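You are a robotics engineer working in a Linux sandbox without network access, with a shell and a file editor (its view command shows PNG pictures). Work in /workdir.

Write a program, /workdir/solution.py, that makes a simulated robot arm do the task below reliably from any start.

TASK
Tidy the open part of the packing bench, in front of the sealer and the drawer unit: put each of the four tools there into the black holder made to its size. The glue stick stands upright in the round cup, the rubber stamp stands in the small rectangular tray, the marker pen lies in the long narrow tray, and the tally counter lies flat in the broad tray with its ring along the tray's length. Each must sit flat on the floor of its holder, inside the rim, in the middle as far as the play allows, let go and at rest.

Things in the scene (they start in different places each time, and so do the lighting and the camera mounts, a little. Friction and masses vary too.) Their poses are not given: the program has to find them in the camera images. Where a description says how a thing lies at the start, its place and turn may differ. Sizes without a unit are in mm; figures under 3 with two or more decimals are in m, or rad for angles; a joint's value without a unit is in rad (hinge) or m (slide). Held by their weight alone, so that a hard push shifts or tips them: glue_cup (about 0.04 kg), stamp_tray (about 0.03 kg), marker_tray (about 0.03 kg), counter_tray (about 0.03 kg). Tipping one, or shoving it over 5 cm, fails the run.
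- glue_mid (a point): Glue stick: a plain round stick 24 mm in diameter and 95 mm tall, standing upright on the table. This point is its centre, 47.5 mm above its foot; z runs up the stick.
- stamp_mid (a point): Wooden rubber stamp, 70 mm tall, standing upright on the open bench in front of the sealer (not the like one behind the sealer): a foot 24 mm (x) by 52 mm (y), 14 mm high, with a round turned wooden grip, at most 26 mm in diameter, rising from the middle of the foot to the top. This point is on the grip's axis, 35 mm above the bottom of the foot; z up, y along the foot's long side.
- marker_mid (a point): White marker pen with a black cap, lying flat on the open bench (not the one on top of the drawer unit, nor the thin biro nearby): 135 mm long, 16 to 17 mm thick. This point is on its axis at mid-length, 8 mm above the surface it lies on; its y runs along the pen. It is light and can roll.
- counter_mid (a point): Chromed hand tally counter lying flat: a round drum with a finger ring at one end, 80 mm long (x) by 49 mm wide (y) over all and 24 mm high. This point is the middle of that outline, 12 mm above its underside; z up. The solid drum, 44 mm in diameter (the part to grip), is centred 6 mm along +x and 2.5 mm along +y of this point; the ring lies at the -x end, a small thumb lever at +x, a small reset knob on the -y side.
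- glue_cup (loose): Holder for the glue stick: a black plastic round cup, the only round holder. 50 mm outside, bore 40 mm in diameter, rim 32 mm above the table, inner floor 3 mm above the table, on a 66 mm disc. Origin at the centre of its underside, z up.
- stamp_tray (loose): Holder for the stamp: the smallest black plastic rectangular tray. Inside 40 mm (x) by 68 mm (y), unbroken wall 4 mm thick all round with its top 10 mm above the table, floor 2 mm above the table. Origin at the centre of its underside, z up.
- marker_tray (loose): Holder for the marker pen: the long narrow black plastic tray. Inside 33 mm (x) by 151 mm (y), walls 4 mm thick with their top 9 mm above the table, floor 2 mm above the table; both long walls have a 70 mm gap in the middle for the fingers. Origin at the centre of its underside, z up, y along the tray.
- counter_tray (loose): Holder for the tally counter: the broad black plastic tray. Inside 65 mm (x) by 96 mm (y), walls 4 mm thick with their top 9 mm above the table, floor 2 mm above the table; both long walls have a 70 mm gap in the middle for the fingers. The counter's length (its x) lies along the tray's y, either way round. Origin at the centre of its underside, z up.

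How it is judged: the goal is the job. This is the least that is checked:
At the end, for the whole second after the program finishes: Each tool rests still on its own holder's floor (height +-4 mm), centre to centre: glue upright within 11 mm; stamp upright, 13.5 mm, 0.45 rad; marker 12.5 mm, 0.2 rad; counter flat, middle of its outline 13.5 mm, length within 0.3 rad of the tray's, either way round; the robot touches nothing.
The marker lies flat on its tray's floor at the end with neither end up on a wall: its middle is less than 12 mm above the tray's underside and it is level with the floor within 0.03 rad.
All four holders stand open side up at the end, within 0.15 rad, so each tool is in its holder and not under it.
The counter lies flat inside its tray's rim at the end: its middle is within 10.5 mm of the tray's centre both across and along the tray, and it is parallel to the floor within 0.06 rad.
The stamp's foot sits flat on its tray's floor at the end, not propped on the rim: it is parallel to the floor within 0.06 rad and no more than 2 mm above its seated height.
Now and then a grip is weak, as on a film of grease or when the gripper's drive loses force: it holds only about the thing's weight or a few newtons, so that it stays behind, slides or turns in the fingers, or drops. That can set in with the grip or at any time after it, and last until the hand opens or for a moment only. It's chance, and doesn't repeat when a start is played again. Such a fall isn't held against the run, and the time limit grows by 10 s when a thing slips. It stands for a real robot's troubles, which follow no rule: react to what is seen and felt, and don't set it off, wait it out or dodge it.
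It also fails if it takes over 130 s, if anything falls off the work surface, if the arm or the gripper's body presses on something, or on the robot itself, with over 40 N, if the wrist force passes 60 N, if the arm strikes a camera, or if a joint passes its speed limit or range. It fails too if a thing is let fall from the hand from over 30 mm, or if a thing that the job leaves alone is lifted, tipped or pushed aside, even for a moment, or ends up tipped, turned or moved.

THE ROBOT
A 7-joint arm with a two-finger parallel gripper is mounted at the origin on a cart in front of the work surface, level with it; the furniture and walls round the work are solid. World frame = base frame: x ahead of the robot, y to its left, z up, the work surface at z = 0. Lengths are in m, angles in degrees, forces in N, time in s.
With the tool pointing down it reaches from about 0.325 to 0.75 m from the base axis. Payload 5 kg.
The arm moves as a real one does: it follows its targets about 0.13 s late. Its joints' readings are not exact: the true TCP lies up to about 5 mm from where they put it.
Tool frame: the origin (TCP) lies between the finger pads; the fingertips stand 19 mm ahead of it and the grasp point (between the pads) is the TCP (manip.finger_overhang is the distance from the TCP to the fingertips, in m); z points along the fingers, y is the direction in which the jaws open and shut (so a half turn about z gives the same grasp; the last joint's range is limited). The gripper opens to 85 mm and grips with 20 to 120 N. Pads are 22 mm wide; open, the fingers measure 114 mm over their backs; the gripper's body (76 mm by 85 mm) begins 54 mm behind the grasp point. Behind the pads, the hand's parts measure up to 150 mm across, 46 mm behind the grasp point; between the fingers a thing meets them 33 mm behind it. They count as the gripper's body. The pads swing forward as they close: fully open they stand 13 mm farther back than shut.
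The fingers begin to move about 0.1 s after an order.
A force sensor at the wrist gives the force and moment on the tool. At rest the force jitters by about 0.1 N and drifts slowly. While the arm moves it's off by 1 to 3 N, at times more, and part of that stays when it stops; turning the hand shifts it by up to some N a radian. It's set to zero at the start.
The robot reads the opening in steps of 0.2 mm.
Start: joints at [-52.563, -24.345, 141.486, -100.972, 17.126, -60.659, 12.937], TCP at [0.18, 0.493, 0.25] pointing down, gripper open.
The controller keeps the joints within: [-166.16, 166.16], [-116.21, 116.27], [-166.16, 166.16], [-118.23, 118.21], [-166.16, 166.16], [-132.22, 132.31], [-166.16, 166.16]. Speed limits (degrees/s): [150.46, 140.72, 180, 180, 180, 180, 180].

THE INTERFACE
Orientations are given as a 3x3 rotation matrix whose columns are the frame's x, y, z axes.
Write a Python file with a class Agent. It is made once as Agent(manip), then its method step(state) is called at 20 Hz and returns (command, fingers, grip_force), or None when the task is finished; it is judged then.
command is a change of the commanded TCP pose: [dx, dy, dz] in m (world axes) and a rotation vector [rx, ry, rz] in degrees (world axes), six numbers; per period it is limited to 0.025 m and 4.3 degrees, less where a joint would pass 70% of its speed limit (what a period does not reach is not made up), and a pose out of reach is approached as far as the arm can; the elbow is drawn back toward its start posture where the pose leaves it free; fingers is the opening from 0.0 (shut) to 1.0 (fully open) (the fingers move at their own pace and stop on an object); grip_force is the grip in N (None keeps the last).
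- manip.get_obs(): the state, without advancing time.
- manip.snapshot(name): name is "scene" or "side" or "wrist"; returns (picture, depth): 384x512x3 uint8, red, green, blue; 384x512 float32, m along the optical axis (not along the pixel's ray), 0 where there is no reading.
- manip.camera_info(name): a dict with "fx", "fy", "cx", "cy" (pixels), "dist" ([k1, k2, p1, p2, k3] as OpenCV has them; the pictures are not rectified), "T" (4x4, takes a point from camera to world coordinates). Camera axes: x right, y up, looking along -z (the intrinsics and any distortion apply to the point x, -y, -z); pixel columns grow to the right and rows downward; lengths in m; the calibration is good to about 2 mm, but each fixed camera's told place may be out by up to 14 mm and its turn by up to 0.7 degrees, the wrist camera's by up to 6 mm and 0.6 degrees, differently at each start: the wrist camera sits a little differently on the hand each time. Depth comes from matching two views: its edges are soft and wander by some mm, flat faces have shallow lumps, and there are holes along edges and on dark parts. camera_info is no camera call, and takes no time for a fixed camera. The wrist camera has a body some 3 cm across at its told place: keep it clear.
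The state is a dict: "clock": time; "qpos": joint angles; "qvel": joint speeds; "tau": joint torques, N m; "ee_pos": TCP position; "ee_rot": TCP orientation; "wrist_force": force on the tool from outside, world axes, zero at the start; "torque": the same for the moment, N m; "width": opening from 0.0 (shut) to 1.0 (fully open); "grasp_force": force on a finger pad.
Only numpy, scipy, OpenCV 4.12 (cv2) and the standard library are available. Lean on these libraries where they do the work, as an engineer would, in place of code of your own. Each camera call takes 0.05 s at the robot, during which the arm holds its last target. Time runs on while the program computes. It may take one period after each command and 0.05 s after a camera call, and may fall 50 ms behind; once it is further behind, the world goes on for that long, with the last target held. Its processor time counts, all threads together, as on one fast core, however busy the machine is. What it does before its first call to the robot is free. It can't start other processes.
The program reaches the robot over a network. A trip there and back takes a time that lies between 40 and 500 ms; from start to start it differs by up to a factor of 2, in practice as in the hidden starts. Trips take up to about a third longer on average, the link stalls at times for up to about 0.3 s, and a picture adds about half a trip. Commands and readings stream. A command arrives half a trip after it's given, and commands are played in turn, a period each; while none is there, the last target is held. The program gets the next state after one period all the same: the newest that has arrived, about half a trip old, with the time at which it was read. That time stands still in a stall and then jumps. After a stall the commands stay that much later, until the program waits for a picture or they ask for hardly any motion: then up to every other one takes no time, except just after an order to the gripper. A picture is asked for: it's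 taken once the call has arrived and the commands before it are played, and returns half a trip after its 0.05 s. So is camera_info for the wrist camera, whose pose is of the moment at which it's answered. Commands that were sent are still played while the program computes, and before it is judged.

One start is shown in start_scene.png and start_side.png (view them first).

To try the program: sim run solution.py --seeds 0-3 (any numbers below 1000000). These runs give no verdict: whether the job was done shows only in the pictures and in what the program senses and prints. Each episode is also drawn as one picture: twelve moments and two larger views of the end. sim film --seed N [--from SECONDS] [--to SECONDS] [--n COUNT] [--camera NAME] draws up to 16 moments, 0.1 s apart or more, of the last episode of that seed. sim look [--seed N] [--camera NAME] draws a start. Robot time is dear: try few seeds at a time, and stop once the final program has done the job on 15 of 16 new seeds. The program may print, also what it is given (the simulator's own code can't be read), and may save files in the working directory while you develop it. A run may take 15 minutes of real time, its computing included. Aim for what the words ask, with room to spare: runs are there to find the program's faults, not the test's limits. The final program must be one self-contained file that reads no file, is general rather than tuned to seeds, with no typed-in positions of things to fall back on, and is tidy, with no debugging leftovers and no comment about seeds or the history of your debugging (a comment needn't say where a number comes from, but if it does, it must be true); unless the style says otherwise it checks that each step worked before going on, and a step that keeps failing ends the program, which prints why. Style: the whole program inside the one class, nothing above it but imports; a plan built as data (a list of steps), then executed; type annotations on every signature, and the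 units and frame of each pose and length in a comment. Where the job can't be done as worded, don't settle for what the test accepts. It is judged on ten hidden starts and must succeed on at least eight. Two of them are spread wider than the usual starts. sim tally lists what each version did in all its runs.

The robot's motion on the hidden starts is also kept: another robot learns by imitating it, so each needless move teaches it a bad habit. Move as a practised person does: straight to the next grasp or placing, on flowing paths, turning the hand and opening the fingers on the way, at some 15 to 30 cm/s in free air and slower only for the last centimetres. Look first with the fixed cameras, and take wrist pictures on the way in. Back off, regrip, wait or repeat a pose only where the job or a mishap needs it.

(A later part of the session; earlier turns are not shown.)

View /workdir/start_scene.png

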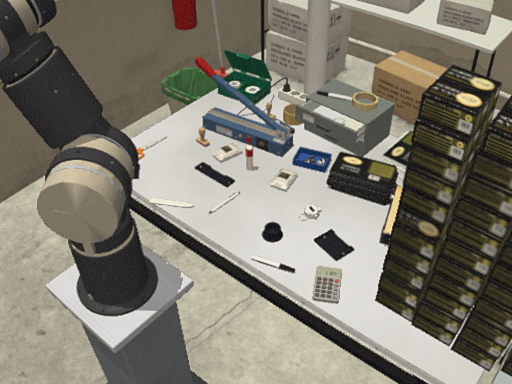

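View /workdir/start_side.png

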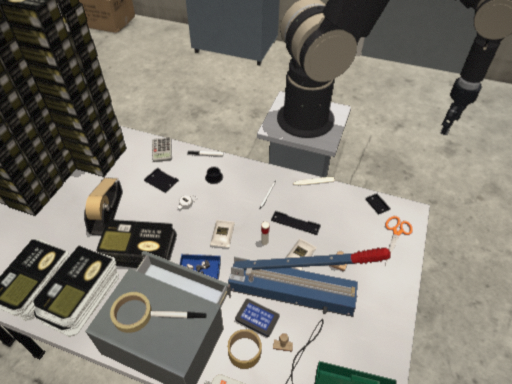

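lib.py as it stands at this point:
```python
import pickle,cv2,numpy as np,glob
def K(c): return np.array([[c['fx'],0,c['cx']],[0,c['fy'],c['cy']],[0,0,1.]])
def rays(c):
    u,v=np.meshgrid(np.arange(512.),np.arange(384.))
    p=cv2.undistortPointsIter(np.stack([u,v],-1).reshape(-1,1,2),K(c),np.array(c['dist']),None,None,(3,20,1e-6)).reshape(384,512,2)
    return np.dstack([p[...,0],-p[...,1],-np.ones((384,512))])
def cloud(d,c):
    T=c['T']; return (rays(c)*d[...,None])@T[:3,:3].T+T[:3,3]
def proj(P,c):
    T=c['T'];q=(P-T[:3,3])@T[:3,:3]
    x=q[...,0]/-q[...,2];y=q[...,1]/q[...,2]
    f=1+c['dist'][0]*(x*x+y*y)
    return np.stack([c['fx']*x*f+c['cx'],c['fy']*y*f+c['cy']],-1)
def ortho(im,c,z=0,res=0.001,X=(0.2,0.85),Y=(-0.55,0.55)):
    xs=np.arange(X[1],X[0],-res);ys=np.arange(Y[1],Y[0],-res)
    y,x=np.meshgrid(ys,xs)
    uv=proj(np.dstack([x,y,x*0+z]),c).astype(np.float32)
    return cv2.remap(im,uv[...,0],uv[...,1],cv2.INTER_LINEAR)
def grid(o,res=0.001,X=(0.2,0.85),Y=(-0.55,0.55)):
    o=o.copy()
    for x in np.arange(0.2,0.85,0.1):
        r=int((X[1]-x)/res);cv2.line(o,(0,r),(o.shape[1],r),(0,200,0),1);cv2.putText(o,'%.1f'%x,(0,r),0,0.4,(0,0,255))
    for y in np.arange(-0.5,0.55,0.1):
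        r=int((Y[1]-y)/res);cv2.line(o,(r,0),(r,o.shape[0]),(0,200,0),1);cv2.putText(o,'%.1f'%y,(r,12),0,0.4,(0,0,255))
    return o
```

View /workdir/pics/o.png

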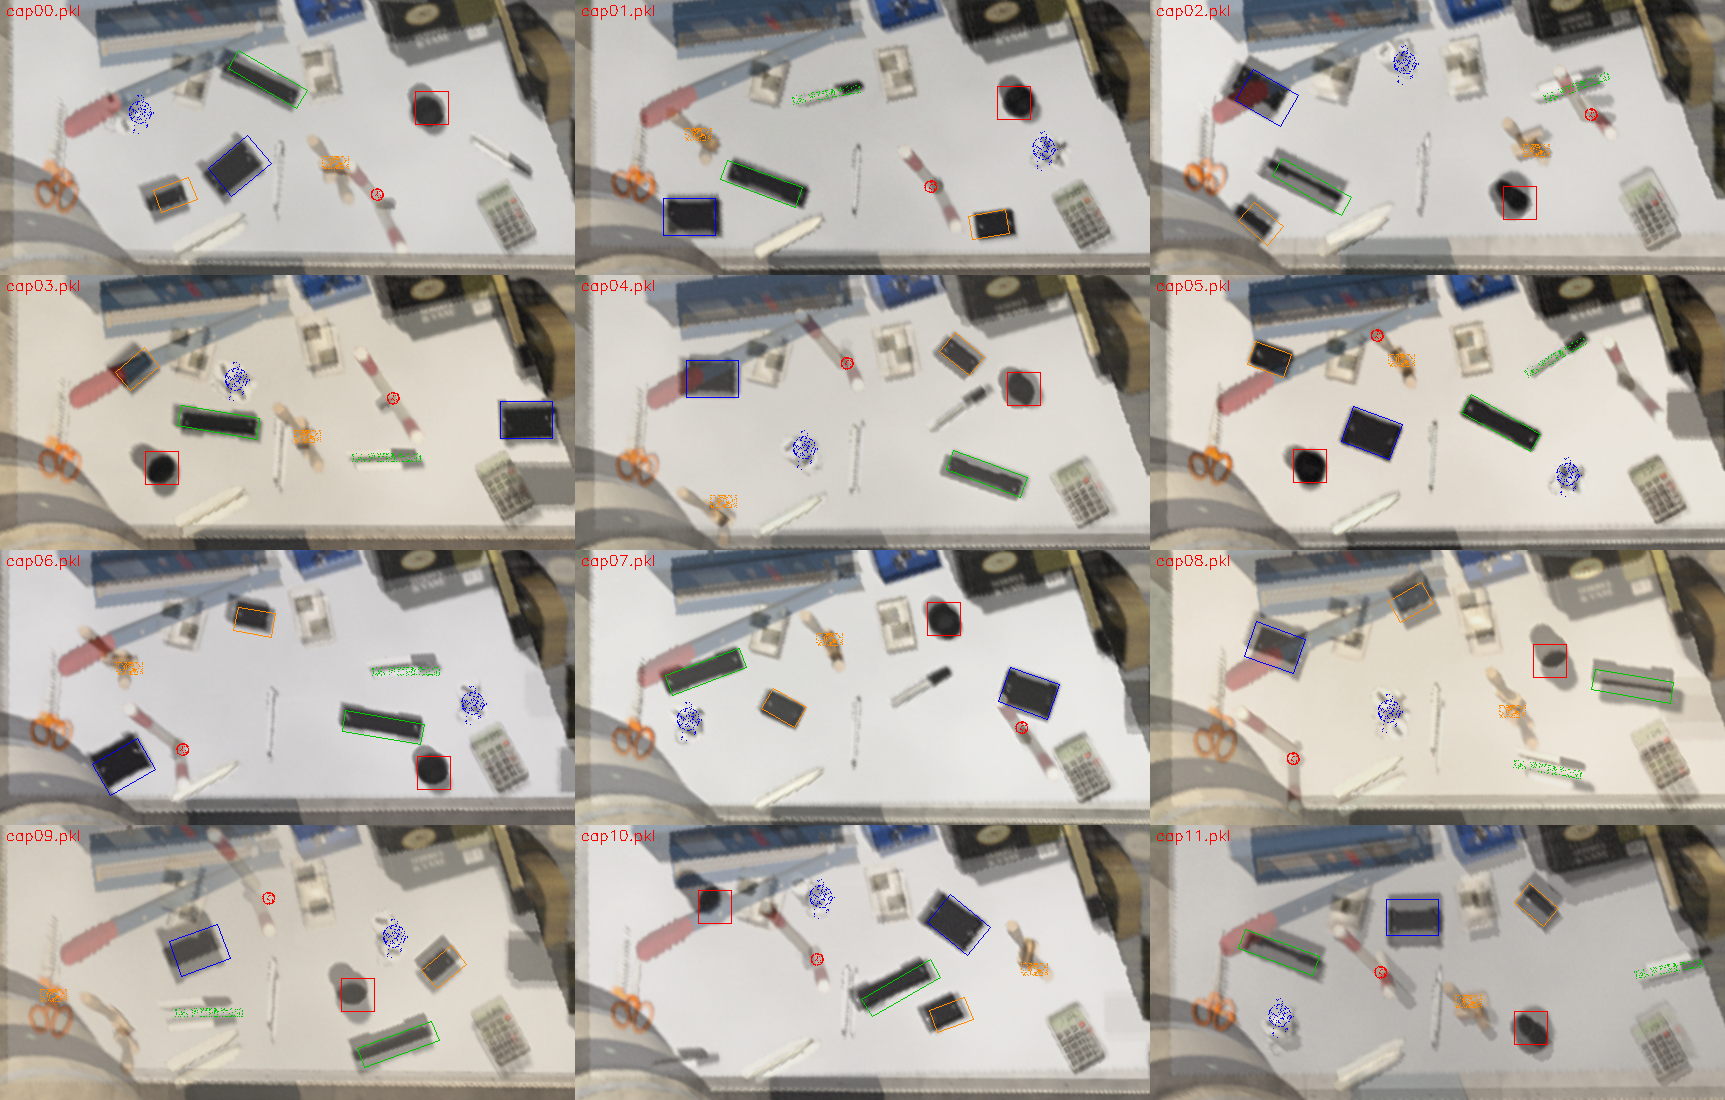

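```bash
cd /workdir; cat > t_col.py <<'E'
from lib import *
np.set_printoptions(precision=2,suppress=True,linewidth=170)
# (seed, glue xy, stamp xy)
G={0:((.40,-.205),(.47,-.12)),4:((.62,0.),(.345,.255)),5:((.52,-.43),(.63,.04)),8:((.385,.265),(.48,-.17)),9:((.65,.015),(.39,.28)),7:((.44,-.345),(.62,.04))}
rows=[]
for k,(g,s) in G.items():
    d=pickle.load(open('data/cap%02d.pkl'%k,'rb'));row=[]
    for n in ('scene','side'):
        (im,dep),c=d[n];P=cloud(dep,c);tab=np.median(im[(np.abs(P[...,2])<.025)&(P[...,0]>.3)&(dep>0)],0)
        for nm,p,z in (('g',g,.075),('s',s,.05),('sc',(.41,.45),0)):
            u,v=proj(np.array([*p,z]),c).astype(int);cr=im[v-16:v+16,u-16:u+16];q=(cr.reshape(-1,3)+1.)/tab
            o=q[np.argsort(-q[:,0]/q[:,2])[10:40]].mean(0);print(k,n,nm,tab,o,'r/g %.2f g/b %.2f'%(o[0]/o[1],o[1]/o[2]))
            row.append(cv2.resize(cr[:,:,::-1],None,fx=5,fy=5,interpolation=0))
            h=cv2.applyColorMap(np.clip((P[...,2]+0.02)/0.14*255,0,255).astype(np.uint8),cv2.COLORMAP_TURBO);h[dep==0]=0
            row.append(cv2.resize(h[v-16:v+16,u-16:u+16],None,fx=5,fy=5,interpolation=0))
    rows.append(np.hstack(row))
cv2.imwrite('pics/o.png',np.vstack(rows))
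E
python3 t_col.py
```

View /workdir/pics/o.png

```text
0 scene g [216. 217. 214.] [0.62 0.38 0.37] r/g 1.64 g/b 1.04
0 scene s [216. 217. 214.] [0.96 0.81 0.63] r/g 1.18 g/b 1.29
0 scene sc [216. 217. 214.] [0.98 0.58 0.32] r/g 1.69 g/b 1.79
0 side g [198. 194. 191.] [0.59 0.33 0.31] r/g 1.80 g/b 1.04
0 side s [198. 194. 191.] [0.77 0.64 0.49] r/g 1.20 g/b 1.29
0 side sc [198. 194. 191.] [1.13 0.63 0.3 ] r/g 1.80 g/b 2.14
4 scene g [226. 224. 218.] [0.52 0.29 0.29] r/g 1.79 g/b 1.02
4 scene s [226. 224. 218.] [0.93 0.78 0.58] r/g 1.20 g/b 1.34
4 scene sc [226. 224. 218.] [0.98 0.6  0.29] r/g 1.62 g/b 2.07
4 side g [203. 197. 189.] [0.52 0.37 0.37] r/g 1.41 g/b 1.01
4 side s [203. 197. 189.] [0.89 0.75 0.59] r/g 1.19 g/b 1.26
4 side sc [203. 197. 189.] [1.06 0.66 0.37] r/g 1.61 g/b 1.78
5 scene g [227. 224. 215.] [0.42 0.11 0.12] r/g 3.81 g/b 0.96
5 scene s [227. 224. 215.] [0.65 0.51 0.37] r/g 1.29 g/b 1.36
5 scene sc [227. 224. 215.] [0.86 0.51 0.2 ] r/g 1.67 g/b 2.60
5 side g [224. 213. 199.] [0.71 0.68 0.6 ] r/g 1.05 g/b 1.13
5 side s [224. 213. 199.] [0.67 0.55 0.42] r/g 1.22 g/b 1.30
5 side sc [224. 213. 199.] [0.99 0.61 0.28] r/g 1.64 g/b 2.15
8 scene g [228. 222. 209.] [0.75 0.42 0.28] r/g 1.76 g/b 1.50
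8 scene s [228. 222. 209.] [0.95 0.8  0.61] r/g 1.19 g/b 1.32
8 scene sc [228. 222. 209.] [0.82 0.76 0.65] r/g 1.08 g/b 1.17
8 side g [229. 219. 201.] [0.54 0.38 0.37] r/g 1.42 g/b 1.03
8 side s [229. 219. 201.] [0.91 0.77 0.62] r/g 1.19 g/b 1.23
8 side sc [229. 219. 201.] [1.   0.65 0.39] r/g 1.55 g/b 1.65
9 scene g [216. 213. 200.] [0.68 0.33 0.34] r/g 2.06 g/b 0.99
9 scene s [216. 213. 200.] [0.93 0.76 0.58] r/g 1.24 g/b 1.30
9 scene sc [216. 213. 200.] [0.83 0.64 0.52] r/g 1.30 g/b 1.23
9 side g [205. 195. 183.] [0.75 0.62 0.61] r/g 1.21 g/b 1.02
9 side s [205. 195. 183.] [0.94 0.8  0.64] r/g 1.17 g/b 1.24
9 side sc [205. 195. 183.] [1.14 0.68 0.41] r/g 1.67 g/b 1.67
7 scene g [224. 224. 219.] [0.49 0.28 0.28] r/g 1.74 g/b 1.02
7 scene s [224. 224. 219.] [0.89 0.75 0.56] r/g 1.20 g/b 1.32
7 scene sc [224. 224. 219.] [0.93 0.56 0.33] r/g 1.65 g/b 1.72
7 side g [223. 221. 219.] [0.43 0.26 0.25] r/g 1.65 g/b 1.06
7 side s [223. 221. 219.] [0.89 0.74 0.58] r/g 1.19 g/b 1.28
7 side sc [223. 221. 219.] [1.06 0.67 0.41] r/g 1.59 g/b 1.62
```

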